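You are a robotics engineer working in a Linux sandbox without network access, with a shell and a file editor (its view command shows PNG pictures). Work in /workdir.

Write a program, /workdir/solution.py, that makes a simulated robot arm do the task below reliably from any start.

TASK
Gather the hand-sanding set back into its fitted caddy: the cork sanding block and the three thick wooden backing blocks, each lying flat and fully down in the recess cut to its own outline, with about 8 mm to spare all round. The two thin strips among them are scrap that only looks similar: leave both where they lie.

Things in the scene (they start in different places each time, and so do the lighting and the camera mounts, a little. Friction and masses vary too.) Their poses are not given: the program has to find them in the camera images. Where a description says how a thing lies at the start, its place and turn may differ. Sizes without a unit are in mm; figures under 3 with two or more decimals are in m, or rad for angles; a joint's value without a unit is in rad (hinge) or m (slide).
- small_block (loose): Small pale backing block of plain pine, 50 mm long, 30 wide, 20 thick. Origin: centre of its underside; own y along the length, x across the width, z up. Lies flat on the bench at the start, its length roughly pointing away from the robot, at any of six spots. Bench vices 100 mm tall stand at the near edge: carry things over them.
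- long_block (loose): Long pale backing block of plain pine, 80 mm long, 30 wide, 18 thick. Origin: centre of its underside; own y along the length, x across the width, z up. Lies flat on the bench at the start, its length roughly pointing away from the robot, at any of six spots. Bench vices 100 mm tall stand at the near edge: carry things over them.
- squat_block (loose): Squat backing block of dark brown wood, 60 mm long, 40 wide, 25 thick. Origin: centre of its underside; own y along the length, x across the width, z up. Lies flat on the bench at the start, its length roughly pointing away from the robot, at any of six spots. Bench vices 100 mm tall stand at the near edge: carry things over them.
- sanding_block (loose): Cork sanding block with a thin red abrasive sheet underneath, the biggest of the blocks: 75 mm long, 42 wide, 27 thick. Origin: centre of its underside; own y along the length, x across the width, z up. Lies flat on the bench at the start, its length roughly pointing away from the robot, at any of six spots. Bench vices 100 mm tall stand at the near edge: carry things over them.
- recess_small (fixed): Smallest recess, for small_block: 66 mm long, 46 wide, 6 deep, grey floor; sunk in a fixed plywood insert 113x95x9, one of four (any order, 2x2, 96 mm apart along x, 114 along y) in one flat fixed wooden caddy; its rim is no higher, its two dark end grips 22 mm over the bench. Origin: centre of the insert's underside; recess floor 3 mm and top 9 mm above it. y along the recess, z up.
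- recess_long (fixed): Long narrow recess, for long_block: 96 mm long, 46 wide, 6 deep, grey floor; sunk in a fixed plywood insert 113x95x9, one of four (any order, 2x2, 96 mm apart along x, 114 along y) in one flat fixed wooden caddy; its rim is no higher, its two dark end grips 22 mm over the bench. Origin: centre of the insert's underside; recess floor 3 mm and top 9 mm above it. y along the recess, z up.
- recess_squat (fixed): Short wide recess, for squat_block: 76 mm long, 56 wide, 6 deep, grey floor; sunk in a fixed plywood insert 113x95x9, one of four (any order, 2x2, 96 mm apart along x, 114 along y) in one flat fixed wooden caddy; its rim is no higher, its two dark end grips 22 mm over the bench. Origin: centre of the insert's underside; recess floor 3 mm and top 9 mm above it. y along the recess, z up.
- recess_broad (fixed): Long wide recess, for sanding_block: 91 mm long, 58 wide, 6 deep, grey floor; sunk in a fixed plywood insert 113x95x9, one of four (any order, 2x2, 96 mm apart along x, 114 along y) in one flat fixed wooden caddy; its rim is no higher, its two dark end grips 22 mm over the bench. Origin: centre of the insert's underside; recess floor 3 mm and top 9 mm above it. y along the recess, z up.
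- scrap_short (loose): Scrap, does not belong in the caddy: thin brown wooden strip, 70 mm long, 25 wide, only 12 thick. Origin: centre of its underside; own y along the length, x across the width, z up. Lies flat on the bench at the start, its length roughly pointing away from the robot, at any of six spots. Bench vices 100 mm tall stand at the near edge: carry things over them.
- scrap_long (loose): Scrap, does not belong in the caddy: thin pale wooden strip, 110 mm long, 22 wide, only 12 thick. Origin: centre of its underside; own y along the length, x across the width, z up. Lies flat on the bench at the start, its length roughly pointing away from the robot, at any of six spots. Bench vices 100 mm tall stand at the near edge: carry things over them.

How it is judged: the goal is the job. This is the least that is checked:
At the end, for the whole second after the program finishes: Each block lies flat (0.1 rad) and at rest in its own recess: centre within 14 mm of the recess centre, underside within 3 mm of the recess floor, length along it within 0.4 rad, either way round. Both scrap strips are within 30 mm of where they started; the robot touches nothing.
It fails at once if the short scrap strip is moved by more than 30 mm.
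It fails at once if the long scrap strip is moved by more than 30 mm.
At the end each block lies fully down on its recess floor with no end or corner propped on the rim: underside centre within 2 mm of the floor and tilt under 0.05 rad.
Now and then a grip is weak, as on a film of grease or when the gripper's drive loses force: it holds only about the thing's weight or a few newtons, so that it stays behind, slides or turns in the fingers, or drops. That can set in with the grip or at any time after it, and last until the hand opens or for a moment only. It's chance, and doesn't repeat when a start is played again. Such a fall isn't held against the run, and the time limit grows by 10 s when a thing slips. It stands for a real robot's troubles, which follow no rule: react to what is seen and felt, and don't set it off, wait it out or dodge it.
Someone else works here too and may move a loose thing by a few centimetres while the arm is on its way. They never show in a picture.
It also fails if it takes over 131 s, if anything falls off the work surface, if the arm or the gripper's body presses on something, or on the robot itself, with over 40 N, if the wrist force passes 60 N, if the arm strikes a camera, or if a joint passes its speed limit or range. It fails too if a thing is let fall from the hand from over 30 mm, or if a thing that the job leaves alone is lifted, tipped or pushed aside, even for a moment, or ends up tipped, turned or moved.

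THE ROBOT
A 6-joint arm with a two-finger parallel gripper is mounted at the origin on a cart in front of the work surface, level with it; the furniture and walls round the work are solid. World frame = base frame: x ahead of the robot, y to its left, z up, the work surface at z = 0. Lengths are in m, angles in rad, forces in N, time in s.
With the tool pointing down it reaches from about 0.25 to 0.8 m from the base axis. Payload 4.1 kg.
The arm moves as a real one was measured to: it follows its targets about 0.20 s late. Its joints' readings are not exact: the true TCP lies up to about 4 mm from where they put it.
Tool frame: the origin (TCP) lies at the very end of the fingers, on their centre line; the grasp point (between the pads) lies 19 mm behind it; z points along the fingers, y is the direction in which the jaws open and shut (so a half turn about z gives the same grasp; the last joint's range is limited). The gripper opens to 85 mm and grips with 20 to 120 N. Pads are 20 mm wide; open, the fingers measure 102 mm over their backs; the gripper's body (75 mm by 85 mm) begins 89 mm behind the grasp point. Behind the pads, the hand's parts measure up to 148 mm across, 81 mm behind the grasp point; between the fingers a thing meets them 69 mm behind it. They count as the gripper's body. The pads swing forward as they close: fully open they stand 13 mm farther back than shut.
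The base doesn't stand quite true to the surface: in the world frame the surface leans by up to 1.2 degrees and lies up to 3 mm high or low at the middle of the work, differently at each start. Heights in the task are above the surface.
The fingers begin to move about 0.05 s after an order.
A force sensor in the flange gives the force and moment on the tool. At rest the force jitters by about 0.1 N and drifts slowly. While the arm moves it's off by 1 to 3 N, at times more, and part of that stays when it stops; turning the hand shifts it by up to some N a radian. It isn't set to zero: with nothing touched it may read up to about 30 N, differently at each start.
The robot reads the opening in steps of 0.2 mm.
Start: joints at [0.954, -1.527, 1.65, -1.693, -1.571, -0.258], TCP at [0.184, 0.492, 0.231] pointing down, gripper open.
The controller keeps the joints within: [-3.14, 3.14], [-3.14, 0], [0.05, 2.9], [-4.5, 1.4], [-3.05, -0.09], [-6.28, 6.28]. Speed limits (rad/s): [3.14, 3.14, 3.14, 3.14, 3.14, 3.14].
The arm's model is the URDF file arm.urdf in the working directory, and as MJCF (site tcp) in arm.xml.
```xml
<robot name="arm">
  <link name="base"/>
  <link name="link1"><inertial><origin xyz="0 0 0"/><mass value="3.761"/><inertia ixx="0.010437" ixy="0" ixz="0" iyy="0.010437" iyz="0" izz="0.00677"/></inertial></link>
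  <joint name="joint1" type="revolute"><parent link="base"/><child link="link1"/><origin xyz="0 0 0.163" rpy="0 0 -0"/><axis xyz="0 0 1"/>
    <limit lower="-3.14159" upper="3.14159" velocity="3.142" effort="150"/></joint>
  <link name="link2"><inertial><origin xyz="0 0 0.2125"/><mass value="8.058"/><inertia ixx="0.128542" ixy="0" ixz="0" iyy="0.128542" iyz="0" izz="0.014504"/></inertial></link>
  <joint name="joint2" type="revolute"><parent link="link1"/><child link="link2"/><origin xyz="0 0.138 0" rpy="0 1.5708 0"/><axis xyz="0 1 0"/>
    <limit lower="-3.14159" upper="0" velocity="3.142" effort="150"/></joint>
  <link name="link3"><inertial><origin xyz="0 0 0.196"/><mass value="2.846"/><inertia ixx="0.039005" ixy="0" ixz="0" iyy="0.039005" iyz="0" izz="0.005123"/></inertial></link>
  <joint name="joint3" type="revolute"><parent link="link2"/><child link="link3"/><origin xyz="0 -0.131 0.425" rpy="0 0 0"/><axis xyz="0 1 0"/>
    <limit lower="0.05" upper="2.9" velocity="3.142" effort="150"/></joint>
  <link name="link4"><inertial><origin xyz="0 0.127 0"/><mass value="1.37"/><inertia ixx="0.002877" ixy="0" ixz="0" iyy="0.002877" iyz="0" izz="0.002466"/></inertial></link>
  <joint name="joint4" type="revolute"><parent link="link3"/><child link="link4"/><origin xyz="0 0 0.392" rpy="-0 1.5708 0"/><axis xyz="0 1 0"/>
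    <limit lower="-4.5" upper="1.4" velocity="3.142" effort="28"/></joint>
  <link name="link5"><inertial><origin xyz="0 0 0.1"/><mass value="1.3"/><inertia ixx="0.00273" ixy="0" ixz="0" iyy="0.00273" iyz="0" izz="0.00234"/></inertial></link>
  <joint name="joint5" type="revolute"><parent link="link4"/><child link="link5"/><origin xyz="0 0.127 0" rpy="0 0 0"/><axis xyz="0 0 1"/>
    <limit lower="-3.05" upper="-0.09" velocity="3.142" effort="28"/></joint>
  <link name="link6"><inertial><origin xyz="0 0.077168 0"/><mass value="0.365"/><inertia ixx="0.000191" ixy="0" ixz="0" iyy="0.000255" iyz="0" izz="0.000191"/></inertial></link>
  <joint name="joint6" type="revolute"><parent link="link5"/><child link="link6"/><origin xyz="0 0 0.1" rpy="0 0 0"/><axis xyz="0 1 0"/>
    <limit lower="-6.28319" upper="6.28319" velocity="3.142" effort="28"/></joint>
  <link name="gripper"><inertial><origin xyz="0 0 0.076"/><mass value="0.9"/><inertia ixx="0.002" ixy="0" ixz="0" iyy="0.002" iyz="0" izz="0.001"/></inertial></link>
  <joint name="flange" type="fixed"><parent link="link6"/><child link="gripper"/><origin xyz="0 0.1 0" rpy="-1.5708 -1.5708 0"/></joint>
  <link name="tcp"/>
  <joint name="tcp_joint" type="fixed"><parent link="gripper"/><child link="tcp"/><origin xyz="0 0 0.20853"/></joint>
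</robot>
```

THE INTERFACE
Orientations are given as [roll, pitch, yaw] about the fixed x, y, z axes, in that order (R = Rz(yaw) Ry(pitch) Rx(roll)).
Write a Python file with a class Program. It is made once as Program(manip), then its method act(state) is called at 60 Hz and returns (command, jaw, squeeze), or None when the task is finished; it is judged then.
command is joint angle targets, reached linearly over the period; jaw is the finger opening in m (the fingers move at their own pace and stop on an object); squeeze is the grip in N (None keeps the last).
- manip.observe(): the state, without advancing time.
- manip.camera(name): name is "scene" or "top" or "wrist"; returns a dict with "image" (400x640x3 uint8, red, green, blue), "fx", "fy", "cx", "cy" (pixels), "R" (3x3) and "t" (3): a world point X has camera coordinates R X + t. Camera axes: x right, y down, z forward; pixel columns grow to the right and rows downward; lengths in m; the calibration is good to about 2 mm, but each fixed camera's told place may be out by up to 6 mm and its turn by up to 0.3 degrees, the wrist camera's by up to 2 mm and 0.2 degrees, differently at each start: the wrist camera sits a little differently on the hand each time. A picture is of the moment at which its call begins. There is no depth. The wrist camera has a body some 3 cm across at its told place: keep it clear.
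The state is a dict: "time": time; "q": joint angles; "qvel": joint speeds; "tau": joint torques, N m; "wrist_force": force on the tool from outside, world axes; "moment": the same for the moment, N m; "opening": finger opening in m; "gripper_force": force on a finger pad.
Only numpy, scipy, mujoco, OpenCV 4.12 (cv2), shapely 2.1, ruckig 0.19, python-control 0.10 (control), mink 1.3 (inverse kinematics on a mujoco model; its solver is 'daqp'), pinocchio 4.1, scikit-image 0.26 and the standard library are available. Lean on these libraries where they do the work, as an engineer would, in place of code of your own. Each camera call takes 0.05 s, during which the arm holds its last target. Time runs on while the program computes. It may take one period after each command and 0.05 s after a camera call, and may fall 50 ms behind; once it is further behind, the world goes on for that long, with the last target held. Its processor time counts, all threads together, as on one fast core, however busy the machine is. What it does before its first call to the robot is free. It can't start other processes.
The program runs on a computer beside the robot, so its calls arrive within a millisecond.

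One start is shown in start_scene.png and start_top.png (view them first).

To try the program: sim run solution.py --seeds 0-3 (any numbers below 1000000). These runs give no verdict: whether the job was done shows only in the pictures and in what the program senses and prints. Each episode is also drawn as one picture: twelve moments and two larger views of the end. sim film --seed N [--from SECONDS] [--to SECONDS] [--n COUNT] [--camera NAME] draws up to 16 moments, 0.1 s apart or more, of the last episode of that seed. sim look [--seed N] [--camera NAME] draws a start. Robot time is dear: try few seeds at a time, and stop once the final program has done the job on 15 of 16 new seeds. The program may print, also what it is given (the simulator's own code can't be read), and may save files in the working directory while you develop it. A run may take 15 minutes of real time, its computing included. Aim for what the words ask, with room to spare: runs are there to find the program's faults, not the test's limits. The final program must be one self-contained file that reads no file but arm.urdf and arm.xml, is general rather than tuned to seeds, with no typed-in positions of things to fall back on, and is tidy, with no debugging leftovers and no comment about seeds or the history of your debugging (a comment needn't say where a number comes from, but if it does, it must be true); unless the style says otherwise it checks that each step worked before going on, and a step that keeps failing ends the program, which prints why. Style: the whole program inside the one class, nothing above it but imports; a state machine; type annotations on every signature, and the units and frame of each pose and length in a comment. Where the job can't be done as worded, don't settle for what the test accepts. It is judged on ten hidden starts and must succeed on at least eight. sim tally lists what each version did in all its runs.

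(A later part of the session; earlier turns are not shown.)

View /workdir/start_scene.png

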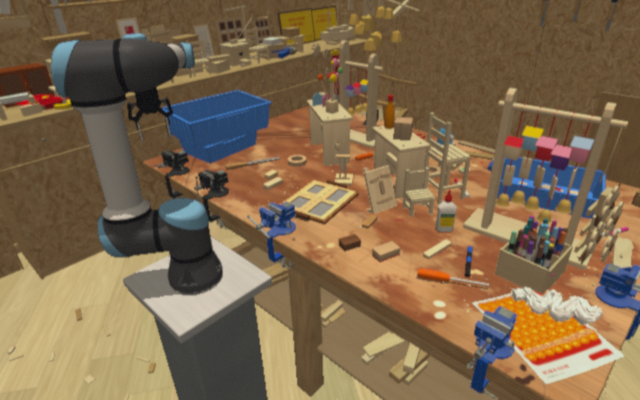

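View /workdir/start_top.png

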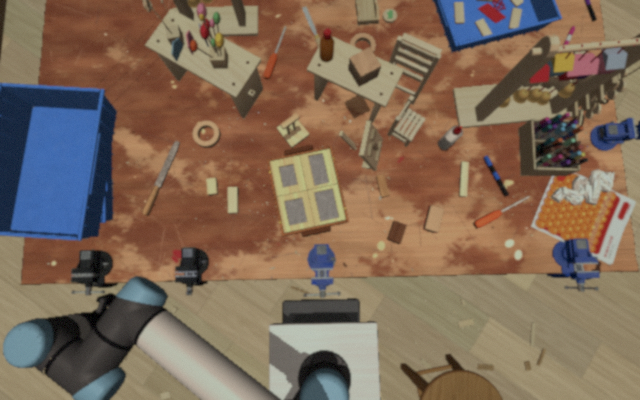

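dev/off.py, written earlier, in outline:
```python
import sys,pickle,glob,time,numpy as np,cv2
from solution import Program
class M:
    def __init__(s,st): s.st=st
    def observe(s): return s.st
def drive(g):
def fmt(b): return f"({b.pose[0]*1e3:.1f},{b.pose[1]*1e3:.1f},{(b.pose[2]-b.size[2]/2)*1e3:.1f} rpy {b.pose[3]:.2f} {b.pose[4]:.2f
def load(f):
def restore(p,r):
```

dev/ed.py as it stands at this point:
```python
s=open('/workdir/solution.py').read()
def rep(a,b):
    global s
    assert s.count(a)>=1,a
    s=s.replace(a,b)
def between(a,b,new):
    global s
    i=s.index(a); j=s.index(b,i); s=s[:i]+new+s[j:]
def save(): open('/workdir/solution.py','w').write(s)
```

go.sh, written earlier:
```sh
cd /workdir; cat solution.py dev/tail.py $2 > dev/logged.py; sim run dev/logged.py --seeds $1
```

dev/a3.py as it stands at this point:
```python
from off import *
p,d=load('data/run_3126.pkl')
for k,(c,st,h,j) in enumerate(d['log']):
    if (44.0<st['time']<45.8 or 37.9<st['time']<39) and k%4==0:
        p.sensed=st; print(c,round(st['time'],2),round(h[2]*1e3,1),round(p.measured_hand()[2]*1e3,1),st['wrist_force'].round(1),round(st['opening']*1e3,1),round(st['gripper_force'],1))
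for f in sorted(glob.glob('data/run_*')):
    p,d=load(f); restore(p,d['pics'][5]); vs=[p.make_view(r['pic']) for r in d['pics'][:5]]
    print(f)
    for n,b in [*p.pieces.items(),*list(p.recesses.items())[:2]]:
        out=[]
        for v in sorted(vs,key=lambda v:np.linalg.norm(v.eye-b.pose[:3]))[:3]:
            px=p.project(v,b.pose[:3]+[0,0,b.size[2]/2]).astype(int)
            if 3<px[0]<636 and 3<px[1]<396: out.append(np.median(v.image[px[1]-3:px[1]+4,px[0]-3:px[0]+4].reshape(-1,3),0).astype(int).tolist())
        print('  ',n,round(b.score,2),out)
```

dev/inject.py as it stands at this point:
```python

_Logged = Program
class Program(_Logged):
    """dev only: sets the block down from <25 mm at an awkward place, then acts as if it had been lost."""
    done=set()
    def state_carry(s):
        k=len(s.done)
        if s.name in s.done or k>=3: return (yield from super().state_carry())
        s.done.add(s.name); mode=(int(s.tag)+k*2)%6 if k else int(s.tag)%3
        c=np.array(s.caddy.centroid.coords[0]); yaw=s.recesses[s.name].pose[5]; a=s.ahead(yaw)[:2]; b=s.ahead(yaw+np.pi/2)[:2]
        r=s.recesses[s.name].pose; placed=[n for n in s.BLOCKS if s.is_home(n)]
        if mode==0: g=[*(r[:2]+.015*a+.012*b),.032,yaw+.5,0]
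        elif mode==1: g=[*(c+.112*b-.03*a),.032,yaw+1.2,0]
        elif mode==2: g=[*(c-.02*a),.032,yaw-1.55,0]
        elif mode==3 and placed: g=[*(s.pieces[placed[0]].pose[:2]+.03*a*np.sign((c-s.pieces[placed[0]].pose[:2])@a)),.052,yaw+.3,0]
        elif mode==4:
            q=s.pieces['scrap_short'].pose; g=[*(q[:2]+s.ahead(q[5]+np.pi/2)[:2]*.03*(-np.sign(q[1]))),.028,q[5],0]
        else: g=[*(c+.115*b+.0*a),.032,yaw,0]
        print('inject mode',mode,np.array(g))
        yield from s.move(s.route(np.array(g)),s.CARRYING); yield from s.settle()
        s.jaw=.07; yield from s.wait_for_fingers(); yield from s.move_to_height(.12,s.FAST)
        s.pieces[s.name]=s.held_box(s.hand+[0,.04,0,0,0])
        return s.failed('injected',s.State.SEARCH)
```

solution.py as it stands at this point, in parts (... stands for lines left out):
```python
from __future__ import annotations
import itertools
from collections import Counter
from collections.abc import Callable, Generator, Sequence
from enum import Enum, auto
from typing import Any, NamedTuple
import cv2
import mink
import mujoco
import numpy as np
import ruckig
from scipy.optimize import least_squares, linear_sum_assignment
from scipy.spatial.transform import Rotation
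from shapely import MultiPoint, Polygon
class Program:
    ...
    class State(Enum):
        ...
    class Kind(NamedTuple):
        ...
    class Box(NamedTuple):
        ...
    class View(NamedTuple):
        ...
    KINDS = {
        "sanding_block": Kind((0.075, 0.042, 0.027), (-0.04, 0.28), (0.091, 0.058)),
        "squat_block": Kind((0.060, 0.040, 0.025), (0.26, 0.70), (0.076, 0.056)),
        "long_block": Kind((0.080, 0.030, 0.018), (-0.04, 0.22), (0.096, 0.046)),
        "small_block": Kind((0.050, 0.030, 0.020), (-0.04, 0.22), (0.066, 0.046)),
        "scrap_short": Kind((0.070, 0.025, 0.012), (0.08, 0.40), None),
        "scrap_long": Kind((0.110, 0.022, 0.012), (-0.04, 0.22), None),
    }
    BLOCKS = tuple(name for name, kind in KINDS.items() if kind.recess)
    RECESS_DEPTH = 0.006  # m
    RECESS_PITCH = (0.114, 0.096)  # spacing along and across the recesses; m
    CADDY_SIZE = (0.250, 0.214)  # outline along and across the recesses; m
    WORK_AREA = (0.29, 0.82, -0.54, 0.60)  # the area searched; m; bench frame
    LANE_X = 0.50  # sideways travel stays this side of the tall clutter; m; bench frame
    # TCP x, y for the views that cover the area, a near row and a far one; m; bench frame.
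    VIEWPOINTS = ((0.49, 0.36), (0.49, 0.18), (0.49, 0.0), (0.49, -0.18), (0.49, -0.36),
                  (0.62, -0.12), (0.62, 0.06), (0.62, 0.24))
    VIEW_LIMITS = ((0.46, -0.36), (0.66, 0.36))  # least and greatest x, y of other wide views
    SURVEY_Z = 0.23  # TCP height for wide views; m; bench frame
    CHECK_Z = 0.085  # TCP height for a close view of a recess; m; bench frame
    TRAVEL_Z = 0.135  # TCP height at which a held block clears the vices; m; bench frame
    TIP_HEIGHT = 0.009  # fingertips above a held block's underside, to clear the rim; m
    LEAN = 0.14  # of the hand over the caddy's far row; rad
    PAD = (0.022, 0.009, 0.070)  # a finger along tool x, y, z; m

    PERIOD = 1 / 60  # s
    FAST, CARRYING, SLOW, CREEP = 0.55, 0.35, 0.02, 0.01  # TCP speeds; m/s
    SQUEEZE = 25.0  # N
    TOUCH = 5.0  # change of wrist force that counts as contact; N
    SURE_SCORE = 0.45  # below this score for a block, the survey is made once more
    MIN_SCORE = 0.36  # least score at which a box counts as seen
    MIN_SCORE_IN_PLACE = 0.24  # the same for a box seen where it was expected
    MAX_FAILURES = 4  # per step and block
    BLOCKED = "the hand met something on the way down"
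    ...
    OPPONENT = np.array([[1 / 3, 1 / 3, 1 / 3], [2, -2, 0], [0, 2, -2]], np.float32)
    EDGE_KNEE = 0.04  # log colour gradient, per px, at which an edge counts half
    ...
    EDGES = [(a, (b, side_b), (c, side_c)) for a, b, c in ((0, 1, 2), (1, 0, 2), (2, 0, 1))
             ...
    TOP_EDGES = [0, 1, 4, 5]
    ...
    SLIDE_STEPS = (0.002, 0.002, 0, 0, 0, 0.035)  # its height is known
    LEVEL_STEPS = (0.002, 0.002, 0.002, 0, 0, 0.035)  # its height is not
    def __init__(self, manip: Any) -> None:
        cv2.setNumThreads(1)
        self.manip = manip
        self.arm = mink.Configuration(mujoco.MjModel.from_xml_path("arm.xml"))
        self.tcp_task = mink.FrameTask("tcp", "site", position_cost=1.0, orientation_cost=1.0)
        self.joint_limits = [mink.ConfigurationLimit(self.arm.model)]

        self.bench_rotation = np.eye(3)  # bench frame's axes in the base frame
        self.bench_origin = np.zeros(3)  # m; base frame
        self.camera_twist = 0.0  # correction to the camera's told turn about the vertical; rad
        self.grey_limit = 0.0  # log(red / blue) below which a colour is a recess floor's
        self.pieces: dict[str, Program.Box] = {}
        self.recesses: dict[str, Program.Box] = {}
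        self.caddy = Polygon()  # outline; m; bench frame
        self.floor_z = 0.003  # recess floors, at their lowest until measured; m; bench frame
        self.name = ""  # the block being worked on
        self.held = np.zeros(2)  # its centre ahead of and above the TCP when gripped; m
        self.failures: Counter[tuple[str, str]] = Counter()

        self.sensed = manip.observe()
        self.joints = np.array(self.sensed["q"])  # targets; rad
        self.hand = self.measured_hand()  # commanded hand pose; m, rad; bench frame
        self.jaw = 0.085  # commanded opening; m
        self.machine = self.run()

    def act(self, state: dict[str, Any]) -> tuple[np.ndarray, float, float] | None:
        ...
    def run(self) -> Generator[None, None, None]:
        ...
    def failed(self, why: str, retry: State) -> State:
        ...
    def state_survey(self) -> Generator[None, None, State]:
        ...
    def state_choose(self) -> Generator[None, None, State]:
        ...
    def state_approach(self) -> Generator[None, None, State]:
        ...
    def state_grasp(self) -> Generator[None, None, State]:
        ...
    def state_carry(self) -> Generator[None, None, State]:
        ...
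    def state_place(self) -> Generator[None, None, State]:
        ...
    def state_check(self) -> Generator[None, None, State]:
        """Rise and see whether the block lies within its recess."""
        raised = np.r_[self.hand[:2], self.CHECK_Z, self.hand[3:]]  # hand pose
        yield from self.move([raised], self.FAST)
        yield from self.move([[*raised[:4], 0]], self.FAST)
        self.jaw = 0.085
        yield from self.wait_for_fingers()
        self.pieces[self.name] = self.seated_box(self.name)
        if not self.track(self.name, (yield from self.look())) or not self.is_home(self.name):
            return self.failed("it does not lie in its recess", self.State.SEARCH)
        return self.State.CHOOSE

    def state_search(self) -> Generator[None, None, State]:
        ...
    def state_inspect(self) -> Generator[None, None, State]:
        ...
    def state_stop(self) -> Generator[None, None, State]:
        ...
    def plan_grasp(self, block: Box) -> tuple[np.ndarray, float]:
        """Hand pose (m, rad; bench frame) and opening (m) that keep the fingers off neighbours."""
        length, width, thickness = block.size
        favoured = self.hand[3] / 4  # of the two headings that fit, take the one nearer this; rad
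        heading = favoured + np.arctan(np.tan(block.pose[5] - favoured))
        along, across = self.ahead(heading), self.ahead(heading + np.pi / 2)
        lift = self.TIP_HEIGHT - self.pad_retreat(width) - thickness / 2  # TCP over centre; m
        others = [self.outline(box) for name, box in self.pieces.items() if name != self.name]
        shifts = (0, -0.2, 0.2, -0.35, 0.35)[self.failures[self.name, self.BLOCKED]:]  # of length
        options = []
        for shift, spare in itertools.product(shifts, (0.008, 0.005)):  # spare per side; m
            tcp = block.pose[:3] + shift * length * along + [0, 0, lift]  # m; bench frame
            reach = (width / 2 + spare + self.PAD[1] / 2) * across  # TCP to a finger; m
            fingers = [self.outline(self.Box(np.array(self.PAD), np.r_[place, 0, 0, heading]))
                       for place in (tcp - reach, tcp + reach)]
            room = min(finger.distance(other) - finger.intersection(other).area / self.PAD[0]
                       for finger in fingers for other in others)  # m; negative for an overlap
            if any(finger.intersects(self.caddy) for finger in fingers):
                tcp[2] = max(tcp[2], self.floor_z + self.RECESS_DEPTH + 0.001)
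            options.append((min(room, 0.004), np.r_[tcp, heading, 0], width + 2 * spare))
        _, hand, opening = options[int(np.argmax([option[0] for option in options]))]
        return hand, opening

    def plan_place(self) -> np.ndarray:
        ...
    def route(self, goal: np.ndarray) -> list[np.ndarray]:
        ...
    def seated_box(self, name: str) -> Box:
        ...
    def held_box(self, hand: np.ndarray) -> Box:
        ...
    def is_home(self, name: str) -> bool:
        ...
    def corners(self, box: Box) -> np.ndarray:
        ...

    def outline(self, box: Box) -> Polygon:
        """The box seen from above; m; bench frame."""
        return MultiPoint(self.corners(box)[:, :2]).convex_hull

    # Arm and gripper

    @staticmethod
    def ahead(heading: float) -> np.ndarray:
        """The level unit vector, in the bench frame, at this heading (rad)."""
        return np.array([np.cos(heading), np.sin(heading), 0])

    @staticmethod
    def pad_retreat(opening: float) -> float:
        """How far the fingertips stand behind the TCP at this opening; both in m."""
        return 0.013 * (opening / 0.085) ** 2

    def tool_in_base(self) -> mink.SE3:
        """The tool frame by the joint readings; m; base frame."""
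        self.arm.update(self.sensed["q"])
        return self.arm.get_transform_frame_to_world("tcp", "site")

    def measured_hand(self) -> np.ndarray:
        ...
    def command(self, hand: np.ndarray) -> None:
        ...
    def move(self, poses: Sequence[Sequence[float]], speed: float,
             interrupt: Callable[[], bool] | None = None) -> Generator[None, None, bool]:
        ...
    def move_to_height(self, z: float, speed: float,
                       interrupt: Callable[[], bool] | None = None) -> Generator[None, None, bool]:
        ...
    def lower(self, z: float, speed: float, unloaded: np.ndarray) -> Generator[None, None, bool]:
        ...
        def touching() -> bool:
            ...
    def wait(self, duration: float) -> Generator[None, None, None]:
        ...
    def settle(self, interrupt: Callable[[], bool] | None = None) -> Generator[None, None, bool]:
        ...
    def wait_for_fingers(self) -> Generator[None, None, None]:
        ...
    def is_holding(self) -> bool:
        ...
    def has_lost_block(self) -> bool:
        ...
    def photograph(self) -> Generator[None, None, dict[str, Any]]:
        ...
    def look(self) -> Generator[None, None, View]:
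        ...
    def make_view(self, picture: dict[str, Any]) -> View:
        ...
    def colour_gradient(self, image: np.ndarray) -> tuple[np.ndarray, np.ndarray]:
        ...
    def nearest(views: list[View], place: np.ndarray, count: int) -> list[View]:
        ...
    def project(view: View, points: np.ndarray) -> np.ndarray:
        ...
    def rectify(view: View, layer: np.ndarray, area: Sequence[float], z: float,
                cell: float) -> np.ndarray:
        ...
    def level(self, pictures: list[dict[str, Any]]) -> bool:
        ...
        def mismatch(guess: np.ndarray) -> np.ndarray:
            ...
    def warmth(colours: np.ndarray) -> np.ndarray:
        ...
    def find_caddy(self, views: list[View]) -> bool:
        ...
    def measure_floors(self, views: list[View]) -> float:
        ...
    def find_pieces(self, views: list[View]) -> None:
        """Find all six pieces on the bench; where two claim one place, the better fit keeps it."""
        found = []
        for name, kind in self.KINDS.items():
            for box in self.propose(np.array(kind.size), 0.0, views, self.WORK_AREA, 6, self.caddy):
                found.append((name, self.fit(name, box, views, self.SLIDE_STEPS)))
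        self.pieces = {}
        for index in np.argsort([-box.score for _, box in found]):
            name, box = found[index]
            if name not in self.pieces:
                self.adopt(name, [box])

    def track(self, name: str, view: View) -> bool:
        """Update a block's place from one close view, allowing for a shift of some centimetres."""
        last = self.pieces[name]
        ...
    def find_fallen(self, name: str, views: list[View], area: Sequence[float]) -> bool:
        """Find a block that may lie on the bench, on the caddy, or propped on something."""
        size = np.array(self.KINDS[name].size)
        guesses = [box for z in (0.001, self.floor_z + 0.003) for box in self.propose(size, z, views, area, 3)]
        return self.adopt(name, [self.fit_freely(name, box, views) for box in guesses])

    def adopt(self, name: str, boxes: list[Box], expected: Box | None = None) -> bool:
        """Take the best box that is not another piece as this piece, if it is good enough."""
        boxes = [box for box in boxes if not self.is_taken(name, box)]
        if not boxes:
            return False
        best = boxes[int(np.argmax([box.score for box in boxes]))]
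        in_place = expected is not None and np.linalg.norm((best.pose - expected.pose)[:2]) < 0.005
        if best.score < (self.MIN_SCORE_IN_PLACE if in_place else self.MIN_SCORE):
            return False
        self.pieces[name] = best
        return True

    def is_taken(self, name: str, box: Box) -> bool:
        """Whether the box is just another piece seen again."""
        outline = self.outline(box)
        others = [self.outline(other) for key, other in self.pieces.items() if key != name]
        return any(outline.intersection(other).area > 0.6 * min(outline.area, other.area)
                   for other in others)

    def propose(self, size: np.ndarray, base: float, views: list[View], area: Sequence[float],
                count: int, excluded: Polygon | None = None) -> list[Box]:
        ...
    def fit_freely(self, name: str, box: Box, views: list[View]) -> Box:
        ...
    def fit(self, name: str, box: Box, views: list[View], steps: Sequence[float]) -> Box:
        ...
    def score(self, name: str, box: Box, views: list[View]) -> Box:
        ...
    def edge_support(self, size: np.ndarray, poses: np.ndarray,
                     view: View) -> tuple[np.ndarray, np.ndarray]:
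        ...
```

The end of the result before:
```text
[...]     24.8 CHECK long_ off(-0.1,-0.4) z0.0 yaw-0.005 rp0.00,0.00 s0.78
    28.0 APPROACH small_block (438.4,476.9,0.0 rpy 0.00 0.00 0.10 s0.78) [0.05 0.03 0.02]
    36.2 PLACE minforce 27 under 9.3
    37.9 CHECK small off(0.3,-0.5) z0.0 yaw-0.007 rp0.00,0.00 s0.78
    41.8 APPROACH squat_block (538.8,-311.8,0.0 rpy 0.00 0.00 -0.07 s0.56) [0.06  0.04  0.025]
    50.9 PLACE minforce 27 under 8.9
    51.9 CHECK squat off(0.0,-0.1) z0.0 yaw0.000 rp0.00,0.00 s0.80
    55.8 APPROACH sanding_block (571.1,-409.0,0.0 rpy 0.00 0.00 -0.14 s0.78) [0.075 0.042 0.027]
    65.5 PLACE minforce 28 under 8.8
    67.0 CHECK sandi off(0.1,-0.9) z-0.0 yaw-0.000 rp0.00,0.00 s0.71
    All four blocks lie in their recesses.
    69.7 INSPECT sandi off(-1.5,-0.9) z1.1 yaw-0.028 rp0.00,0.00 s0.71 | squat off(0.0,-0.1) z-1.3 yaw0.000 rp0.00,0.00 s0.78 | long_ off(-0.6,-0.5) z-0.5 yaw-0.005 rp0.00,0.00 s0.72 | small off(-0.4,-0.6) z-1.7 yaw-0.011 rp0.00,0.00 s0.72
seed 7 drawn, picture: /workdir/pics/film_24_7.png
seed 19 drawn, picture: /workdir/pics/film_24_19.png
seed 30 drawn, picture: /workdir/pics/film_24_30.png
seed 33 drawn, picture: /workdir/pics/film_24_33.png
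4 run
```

```bash
cd /workdir; cat > dev/a3.py <<'E'
from off import *
p,d=load('data/run_1891.pkl')
for k,(c,st,h,j) in enumerate(d['log']):
    if (74.8<st['time']<79) and k%5==0:
        p.sensed=st; print(c,round(st['time'],2),(h*1e3).round(1),((p.measured_hand()-h)*1e3).round(1),st['wrist_force'].round(1),round(st['opening']*1e3,1),round(st['gripper_force'],1))
E
python dev/a3.py
```

View /workdir/pics/film_24_7.png

```text
PLACE 74.82 [ 700.5   -9.6   20.2 -119.1  140. ] [-0.  -0.   2.1 -0.  -0. ] [-0.9 -5.5  0.8] 28.0 27.2
PLACE 74.9 [ 700.5   -9.6   19.4 -119.1  140. ] [-0.  -0.   2.1 -0.  -0. ] [-0.8 -6.2  0.7] 28.0 27.2
PLACE 74.98 [ 700.5   -9.6   18.6 -119.1  140. ] [-0.   0.   2.1 -0.  -0. ] [-1.2 -5.5  0.3] 28.0 27.2
PLACE 75.07 [ 700.5   -9.6   17.7 -119.1  140. ] [-0.   0.   2.1  0.   0. ] [-0.9 -5.9  0.7] 28.0 27.2
PLACE 75.15 [ 700.5   -9.6   17.  -119.1  140. ] [-0.  0.  2.  0. -0.] [-1.2 -5.2  0.3] 28.0 27.2
PLACE 75.23 [ 700.5   -9.6   17.  -119.1  140. ] [-0.   0.   1.2 -0.  -0. ] [-1.2 -5.9  0.4] 28.0 27.2
PLACE 75.32 [ 700.5   -9.6   17.  -119.1  140. ] [-0.   0.   0.6  0.   0. ] [-1.8 -5.4  3.6] 28.0 27.5
PLACE 75.4 [ 700.5   -9.6   17.  -119.1  140. ] [ 0.1 -0.   0.6  0.   0.1] [-2.3 -5.7  4.9] 28.0 27.6
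PLACE 75.48 [ 700.5   -9.6   17.  -119.1  140. ] [ 0.1 -0.   0.3  0.   0. ] [-1.3 -5.6  0.7] 34.0 0.0
PLACE 75.57 [ 700.5   -9.6   17.  -119.1  140. ] [ 0.  -0.   0.1  0.   0. ] [-1.5 -5.9  0.7] 40.0 0.0
PLACE 75.65 [ 700.5   -9.6   17.  -119.1  140. ] [ 0.  0.  0.  0. -0.] [-1.3 -5.7  0.7] 40.0 0.0
CHECK 75.73 [ 700.5   -9.6   17.  -119.1  140. ] [-0.  0. -0.  0.  0.] [-1.3 -5.7  0.7] 40.0 0.0
CHECK 75.82 [ 700.5   -9.6   19.3 -119.1  140. ] [-0.   0.  -2.3 -0.  -0. ] [-1.3 -5.7  0.8] 40.0 0.0
CHECK 75.9 [ 700.5   -9.6   30.8 -119.1  140. ] [ -0.1  -0.  -13.5  -0.   -0. ] [-1.2 -6.  -0.1] 40.0 0.0
CHECK 75.98 [ 700.5   -9.6   50.4 -119.1  140. ] [ -0.2  -0.  -30.1  -0.1  -0.1] [-1.5 -4.9 -1.1] 40.0 0.0
CHECK 76.07 [ 700.5   -9.6   70.3 -119.1  140. ] [ -0.3  -0.  -40.9  -0.1  -0.1] [-1.7 -6.5 -0.3] 40.0 0.0
CHECK 76.15 [ 700.5   -9.6   82.3 -119.1  140. ] [  0.   -0.  -38.4  -0.   -0.1] [-1.5 -6.1  0.2] 40.0 0.0
CHECK 76.23 [ 700.5   -9.6   85.  -119.1  140. ] [  0.4  -0.1 -25.    0.   -0. ] [-1.3 -6.4  0.9] 40.0 0.0
CHECK 76.32 [ 700.5   -9.6   85.  -119.1  139.4] [  0.6  -0.1 -12.7   0.    0.7] [-2.3 -5.8  1.9] 40.0 0.0
CHECK 76.4 [ 700.5   -9.6   85.  -119.1  128.9] [ 0.4 -0.  -5.8  0.  10.9] [-2.1 -5.8  0.2] 40.0 0.0
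CHECK 76.48 [ 700.5   -9.6   85.  -119.1   97.5] [ 0.2  0.1 -2.6  0.1 40. ] [-0.9 -4.9 -0.1] 40.0 0.0
CHECK 76.57 [ 700.5   -9.6   85.  -119.1   55.4] [ 0.1  0.2 -1.2  0.3 71. ] [-1.4 -4.7 -0.3] 40.0 0.0
CHECK 76.65 [ 700.5   -9.6   85.  -119.1   18.8] [ 0.   0.3 -0.7  0.4 84. ] [-1.5 -5.3  0.2] 40.0 0.0
CHECK 76.73 [ 700.5   -9.6   85.  -119.1    2.1] [-0.1  0.2 -0.5  0.3 69.1] [-1.3 -5.1  0. ] 40.0 0.0
CHECK 76.82 [ 700.5   -9.6   85.  -119.1   -0. ] [-0.1 -0.1 -0.3 -0.1 41.3] [-2.5 -6.1  0.9] 40.0 0.0
CHECK 76.9 [ 700.5   -9.6   85.  -119.1   -0. ] [-0.1 -0.2 -0.2 -0.3 21. ] [-2.2 -5.6  0.9] 41.5 0.0
CHECK 76.98 [ 700.5   -9.6   85.  -119.1   -0. ] [-0.1 -0.2 -0.1 -0.3 10. ] [-1.9 -6.   0.9] 53.5 0.0
CHECK 77.07 [ 700.5   -9.6   85.  -119.1   -0. ] [-0.  -0.1 -0.  -0.2  4.6] [-2.1 -5.4  0.9] 66.0 0.0
CHECK 77.15 [ 700.5   -9.6   85.  -119.1   -0. ] [-0.  -0.1 -0.  -0.1  2.1] [-2.1 -5.2  1.2] 78.4 0.0
CHECK 77.23 [ 700.5   -9.6   85.  -119.1   -0. ] [-0.1  1.3 -0.6  0.7 -1.6] [ 2.6  3.4 -6.2] 84.9 4.5
CHECK 77.32 [ 700.5   -9.6   85.  -119.1   -0. ] [-0.1  1.3 -0.7  0.9 -2. ] [ 1.9  3.  -5.4] 84.9 4.3
CHECK 77.4 [ 700.5   -9.6   85.  -119.1   -0. ] [-0.1  1.4 -0.7  1.  -2.1] [ 1.9  3.1 -5.2] 84.9 4.2
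CHECK 77.48 [ 700.5   -9.6   85.  -119.1   -0. ] [-0.1  1.4 -0.6  1.  -2.2] [ 1.9  3.  -5.3] 84.9 4.2
CHECK 77.57 [ 700.5   -9.6   85.  -119.1   -0. ] [-0.1  1.4 -0.7  1.  -2.3] [ 1.9  2.9 -5.4] 84.9 4.2
CHECK 77.65 [ 700.5   -9.6   85.  -119.1   -0. ] [-0.1  1.4 -0.6  1.  -2.3] [ 2.2  2.8 -5.2] 84.9 4.2
CHECK 77.73 [ 700.5   -9.6   85.  -119.1   -0. ] [-0.1  1.4 -0.6  1.1 -2.3] [ 2.2  3.  -5.4] 84.9 4.2
CHECK 77.82 [ 700.5   -9.6   85.  -119.1   -0. ] [-0.1  1.4 -0.6  1.  -2.3] [ 2.   2.9 -5.5] 84.9 4.2
CHECK 77.9 [ 700.5   -9.6   85.  -119.1   -0. ] [-0.1  1.4 -0.7  1.  -2.3] [ 2.   2.8 -5.3] 84.9 4.2
CHECK 77.98 [ 700.5   -9.6   85.  -119.1   -0. ] [-0.1  1.4 -0.6  1.  -2.3] [ 2.1  3.1 -5.5] 84.9 4.2
CHECK 78.07 [ 700.5   -9.6   85.  -119.1   -0. ] [-0.1  1.4 -0.6  1.  -2.3] [ 1.9  3.  -5.3] 84.9 4.2
CHECK 78.15 [ 700.5   -9.6   85.  -119.1   -0. ] [-0.1  1.4 -0.6  1.  -2.3] [ 2.   2.9 -5.5] 84.9 4.2
CHECK 78.23 [ 700.5   -9.6   85.  -119.1   -0. ] [-0.1  1.4 -0.7  1.  -2.3] [ 2.3  3.  -5.6] 84.9 4.2
CHECK 78.32 [ 700.5   -9.6   85.  -119.1   -0. ] [-0.1  1.4 -0.7  1.  -2.3] [ 2.1  2.7 -5.3] 84.9 4.2
INSPECT 78.45 [ 700.5   -9.6   85.  -119.1   -0. ] [-0.1  1.4 -0.7  1.  -2.3] [ 1.9  2.9 -5.5] 84.9 4.2
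INSPECT 78.53 [ 700.5   -9.6   87.3 -119.1   -0. ] [-0.1  1.4 -3.   1.  -2.3] [ 2.2  2.8 -5.5] 84.9 4.2
INSPECT 78.62 [ 700.5   -9.6   99.3 -119.1   -0. ] [ -0.2   1.4 -14.7   1.   -2.4] [ 1.4  2.9 -6.3] 84.9 4.1
INSPECT 78.7 [ 700.5   -9.6  125.1 -119.1   -0. ] [ -0.5   1.4 -37.5   0.9  -2.4] [-0.7  1.9 -7.8] 84.9 3.9
INSPECT 78.78 [ 700.5   -9.6  158.7 -119.1   -0. ] [ -0.6   1.3 -60.8   0.8  -2.3] [-2.  -0.8 -5.2] 84.9 3.3
INSPECT 78.87 [ 700.5   -9.6  192.  -119.1   -0. ] [  0.1   0.3 -73.8   0.3  -0.4] [-2.3 -5.3  0.4] 84.9 0.0
INSPECT 78.95 [ 700.5   -9.6  217.  -119.1   -0. ] [  0.9  -0.2 -71.5   0.1  -0.1] [-1.6 -6.   2.2] 84.9 0.0
```

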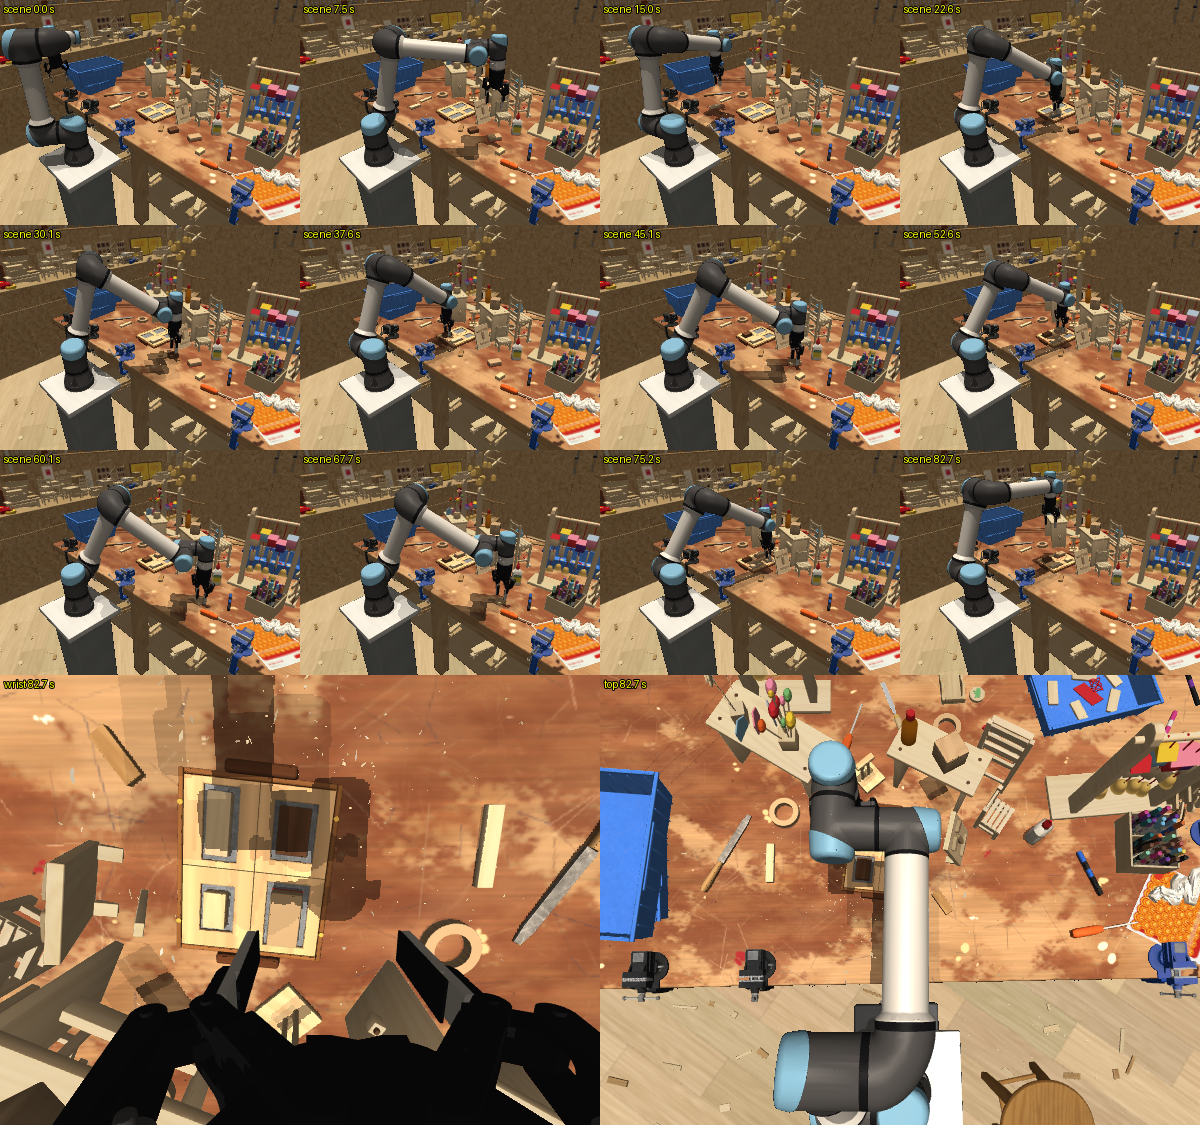

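```bash
cd /workdir/dev; python - <<'E'
from ed import *
rep("    CHECK_Z = 0.085  # TCP height for a close view of a recess; m; bench frame\n","")
between("        raised = np.r_","        self.pieces[self.name] = self.seated_box","""        raised = np.r_[self.hand[:2], self.TRAVEL_Z, self.hand[3:]]  # hand pose
        yield from self.move([raised, [*raised[:4], 0]], self.FAST)
        self.jaw = self.OPEN
""")
rep("self.jaw = 0.085","self.jaw = self.OPEN")
rep("    PAD = (","    OPEN = 0.085  # the widest opening; m\n    PAD = (")
between("    @staticmethod\n    def pad_retreat","    def tool_in_base",'''    def pad_retreat(self, opening: float) -> float:
        """How far the fingertips stand behind the TCP at this opening; both in m."""
        return 0.013 * (opening / self.OPEN) ** 2

''')
rep("        self.recesses: dict","        self.decoys: list[Polygon] = []  # outlines of clutter that resembles a piece; m; bench\n        self.recesses: dict")
rep('''        self.pieces = {}
        for index''','''        self.pieces, self.decoys = {}, []
        for index''')
rep('''                self.adopt(name, [box])
''','''                self.adopt(name, [box])
        outlines = [self.outline(box) for _, box in found if box.score > self.MIN_SCORE_IN_PLACE]
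        self.decoys = [outline for outline in outlines if all(
            outline.distance(self.outline(piece)) > 0.02 for piece in self.pieces.values())]
''')
rep('''        return self.adopt(name, [self.fit_freely(name, box, views) for box in guesses])''','''        return self.adopt(name, [self.fit_freely(name, box, views) for box in guesses])''')
rep('''is just another piece seen again."""''','''is just another piece, or known clutter, seen again."""''')
rep('''                   for other in others)

    def propose''','''                   for other in others + self.decoys)

    def propose''')
rep("that is not another piece as this piece","that is not something else as this piece")
save()
E
cd ..; cat > dev/a5.py <<'E'
from off import *
for f in sorted(glob.glob('data/run_*')):
    p,d=load(f); K=[r['state'] for r in d['pics']].index('APPROACH'); vs=[p.make_view(r['pic']) for r in d['pics'][K-8:K]]
    p.find_pieces(vs); print(f,len(p.pieces),sorted({(round(o.centroid.x,2),round(o.centroid.y,2)) for o in p.decoys}))
E
python dev/a5.py; sed -i 's/mode=(int(s.tag)+k\*2)%6 if k else int(s.tag)%3/mode=[0,4,5][(k+int(s.tag))%3]/' dev/inject.py; bash dev/go.sh 29,31 dev/inject.py
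```

```text
data/run_1876.pkl 6 [(0.34, 0.42), (0.58, 0.54), (0.68, 0.5), (0.72, 0.49), (0.74, 0.28), (0.76, -0.47)]
data/run_1891.pkl 6 [(0.58, 0.52), (0.67, 0.47)]
data/run_3053.pkl 6 [(0.54, 0.52), (0.55, 0.52), (0.64, 0.5), (0.69, 0.49)]
data/run_4707.pkl 6 [(0.5, 0.54), (0.75, -0.46), (0.76, 0.14)]
data/run_5359.pkl 6 [(0.54, 0.51), (0.59, 0.26), (0.62, 0.27), (0.65, 0.52)]
data/run_611.pkl 6 [(0.75, -0.47), (0.76, 0.14)]
data/run_7375.pkl 6 []
data/run_779.pkl 6 [(0.63, 0.27), (0.63, 0.48), (0.65, 0.28), (0.68, 0.46)]
data/run_8786.pkl 6 [(0.76, -0.45), (0.76, 0.05), (0.79, 0.13)]
seed 29: ran (51.04 s, 3.32 s of it while the program computed)
  peaks (forces smoothed over 0.04 s; joint_speed as a share of its limit): {'wrist_N': 6.66, 'joint_speed': 0.45}
  printed:
    10.8 SURVEY tag 4991 grey 0.0959155 floor 9.0 long_bl(615.8,-253.0,0.0 rpy 0.00 0.00 -0.24 s0.79) squat_b(382.9,-270.0,0.0 rpy 0.00 0.00 -0.19 s0.74) small_b(466.6,-391.3,0.0 rpy 0.00 0.00 -0.06 s0.73) scrap_s(450.6,313.1,0.0 rpy 0.00 0.00 -0.02 s0.73) scrap_l(456.9,-214.4,0.0 rpy 0.00 0.00 -0.16 s0.72) sanding(565.4,377.1,0.0 rpy 0.00 0.00 -0.42 s0.72)
    17.0 APPROACH sanding_block (564.2,377.5,0.0 rpy 0.00 0.00 -0.44 s0.62) [0.075 0.042 0.027]
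    inject mode 5 [ 0.582  0.168  0.032 -0.099  0.   ]
    24.1 s, sanding_block: injected
    26.8 SEARCH sanding_block (584.4,180.7,0.0 rpy 0.00 0.00 -0.11 s0.62) [0.075 0.042 0.027]
    30.4 APPROACH sanding_block (586.9,179.8,0.0 rpy 0.00 0.00 -0.03 s0.47) [0.075 0.042 0.027]
    33.4 s, sanding_block: the grip has the wrong width or is weak
    35.4 APPROACH sanding_block (587.0,180.4,0.0 rpy 0.00 0.00 -0.02 s0.48) [0.075 0.042 0.027]
    38.4 s, sanding_block: the grip has the wrong width or is weak
    40.5 APPROACH sanding_block (587.0,181.2,0.0 rpy 0.00 0.00 -0.01 s0.50) [0.075 0.042 0.027]
    43.5 s, sanding_block: the grip has the wrong width or is weak
    45.5 APPROACH sanding_block (587.3,182.1,0.0 rpy 0.00 0.00 -0.01 s0.51) [0.075 0.042 0.027]
    48.5 s, sanding_block: the grip has the wrong width or is weak
    Giving up, as that has happened 4 times.
seed 31: ran (106.64 s, 4.04 s of it while the program computed)
  peaks (forces smoothed over 0.04 s; joint_speed as a share of its limit): {'wrist_N': 10.23, 'joint_speed': 0.46}; upsets: ['small_block was moved 18 mm at 14.8 s']
  printed:
    10.8 SURVEY tag 7015 grey 0.15257072 floor 8.5 long_bl(554.8,-352.5,0.0 rpy 0.00 0.00 0.27 s0.81) small_b(502.9,460.0,0.0 rpy 0.00 0.00 0.71 s0.79) sanding(525.4,283.5,0.0 rpy 0.00 0.00 0.26 s0.75) scrap_l(455.1,-366.9,0.0 rpy 0.00 0.00 -0.54 s0.72) squat_b(477.6,-237.4,0.0 rpy 0.00 0.00 -0.28 s0.67) scrap_s(521.8,-170.8,0.0 rpy 0.00 0.00 -0.29 s0.54)
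    16.6 APPROACH sanding_block (523.0,282.5,0.0 rpy 0.00 0.00 0.28 s0.72) [0.075 0.042 0.027]
    inject mode 4 [ 0.53  -0.142  0.028 -0.292  0.   ]
    24.1 s, sanding_block: injected
    27.0 SEARCH sanding_block (535.5,-138.1,0.0 rpy 0.00 0.00 -0.30 s0.67) [0.075 0.042 0.027]
    30.6 APPROACH sanding_block (534.5,-139.4,0.0 rpy 0.00 0.00 -0.26 s0.49) [0.075 0.042 0.027]
    39.5 PLACE minforce 27 under 8.1
    40.5 CHECK sandi off(-0.8,1.2) z-0.0 yaw0.012 rp0.00,0.00 s0.74
    43.7 APPROACH small_block (503.3,477.5,0.0 rpy 0.00 0.00 0.72 s0.74) [0.05 0.03 0.02]
    inject mode 5 [ 0.544  0.217  0.032 -0.006  0.   ]
    50.5 s, small_block: injected
    53.1 SEARCH small_block (550.1,227.3,0.0 rpy 0.00 0.00 0.04 s0.78) [0.05 0.03 0.02]
    56.6 APPROACH small_block (550.7,226.6,0.0 rpy 0.00 0.00 0.03 s0.66) [0.05 0.03 0.02]
    64.0 PLACE minforce 25 under 10.0
    65.3 CHECK small off(1.0,0.0) z0.0 yaw-0.021 rp0.00,0.00 s0.71
    68.4 APPROACH squat_block (478.4,-238.9,0.0 rpy 0.00 0.00 -0.28 s0.63) [0.06  0.04  0.025]
    inject mode 0 [0.502 0.066 0.032 0.494 0.   ]
    75.2 s, squat_block: injected
    78.2 SEARCH squat_block (498.8,60.0,9.0 rpy 0.00 0.00 0.40 s0.79) [0.06  0.04  0.025]
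    81.0 APPROACH squat_block (499.9,60.6,9.0 rpy 0.00 0.00 0.42 s0.46) [0.06  0.04  0.025]
    88.0 PLACE minforce 26 under 9.1
    89.0 CHECK squat off(-3.1,1.4) z0.0 yaw0.009 rp0.00,0.00 s0.74
    92.1 APPROACH long_block (554.8,-354.1,0.0 rpy 0.00 0.00 0.28 s0.74) [0.08  0.03  0.018]
    101.2 PLACE minforce 27 under 6.6
    102.6 CHECK long_ off(-0.7,1.3) z0.0 yaw-0.002 rp0.00,0.00 s0.65
    All four blocks lie in their recesses.
    105.1 INSPECT sandi off(0.7,2.5) z-2.2 yaw0.009 rp0.00,0.00 s0.68 | squat off(-1.7,1.2) z-4.1 yaw-0.011 rp0.00,0.00 s0.77 | long_ off(-0.2,1.4) z-1.2 yaw-0.013 rp0.00,0.00 s0.66 | small off(1.0,0.5) z-0.5 yaw-0.019 rp0.00,0.00 s0.72
seed 29 drawn, picture: /workdir/pics/film_26_29.png
seed 31 drawn, picture: /workdir/pics/film_26_31.png
2 run
```

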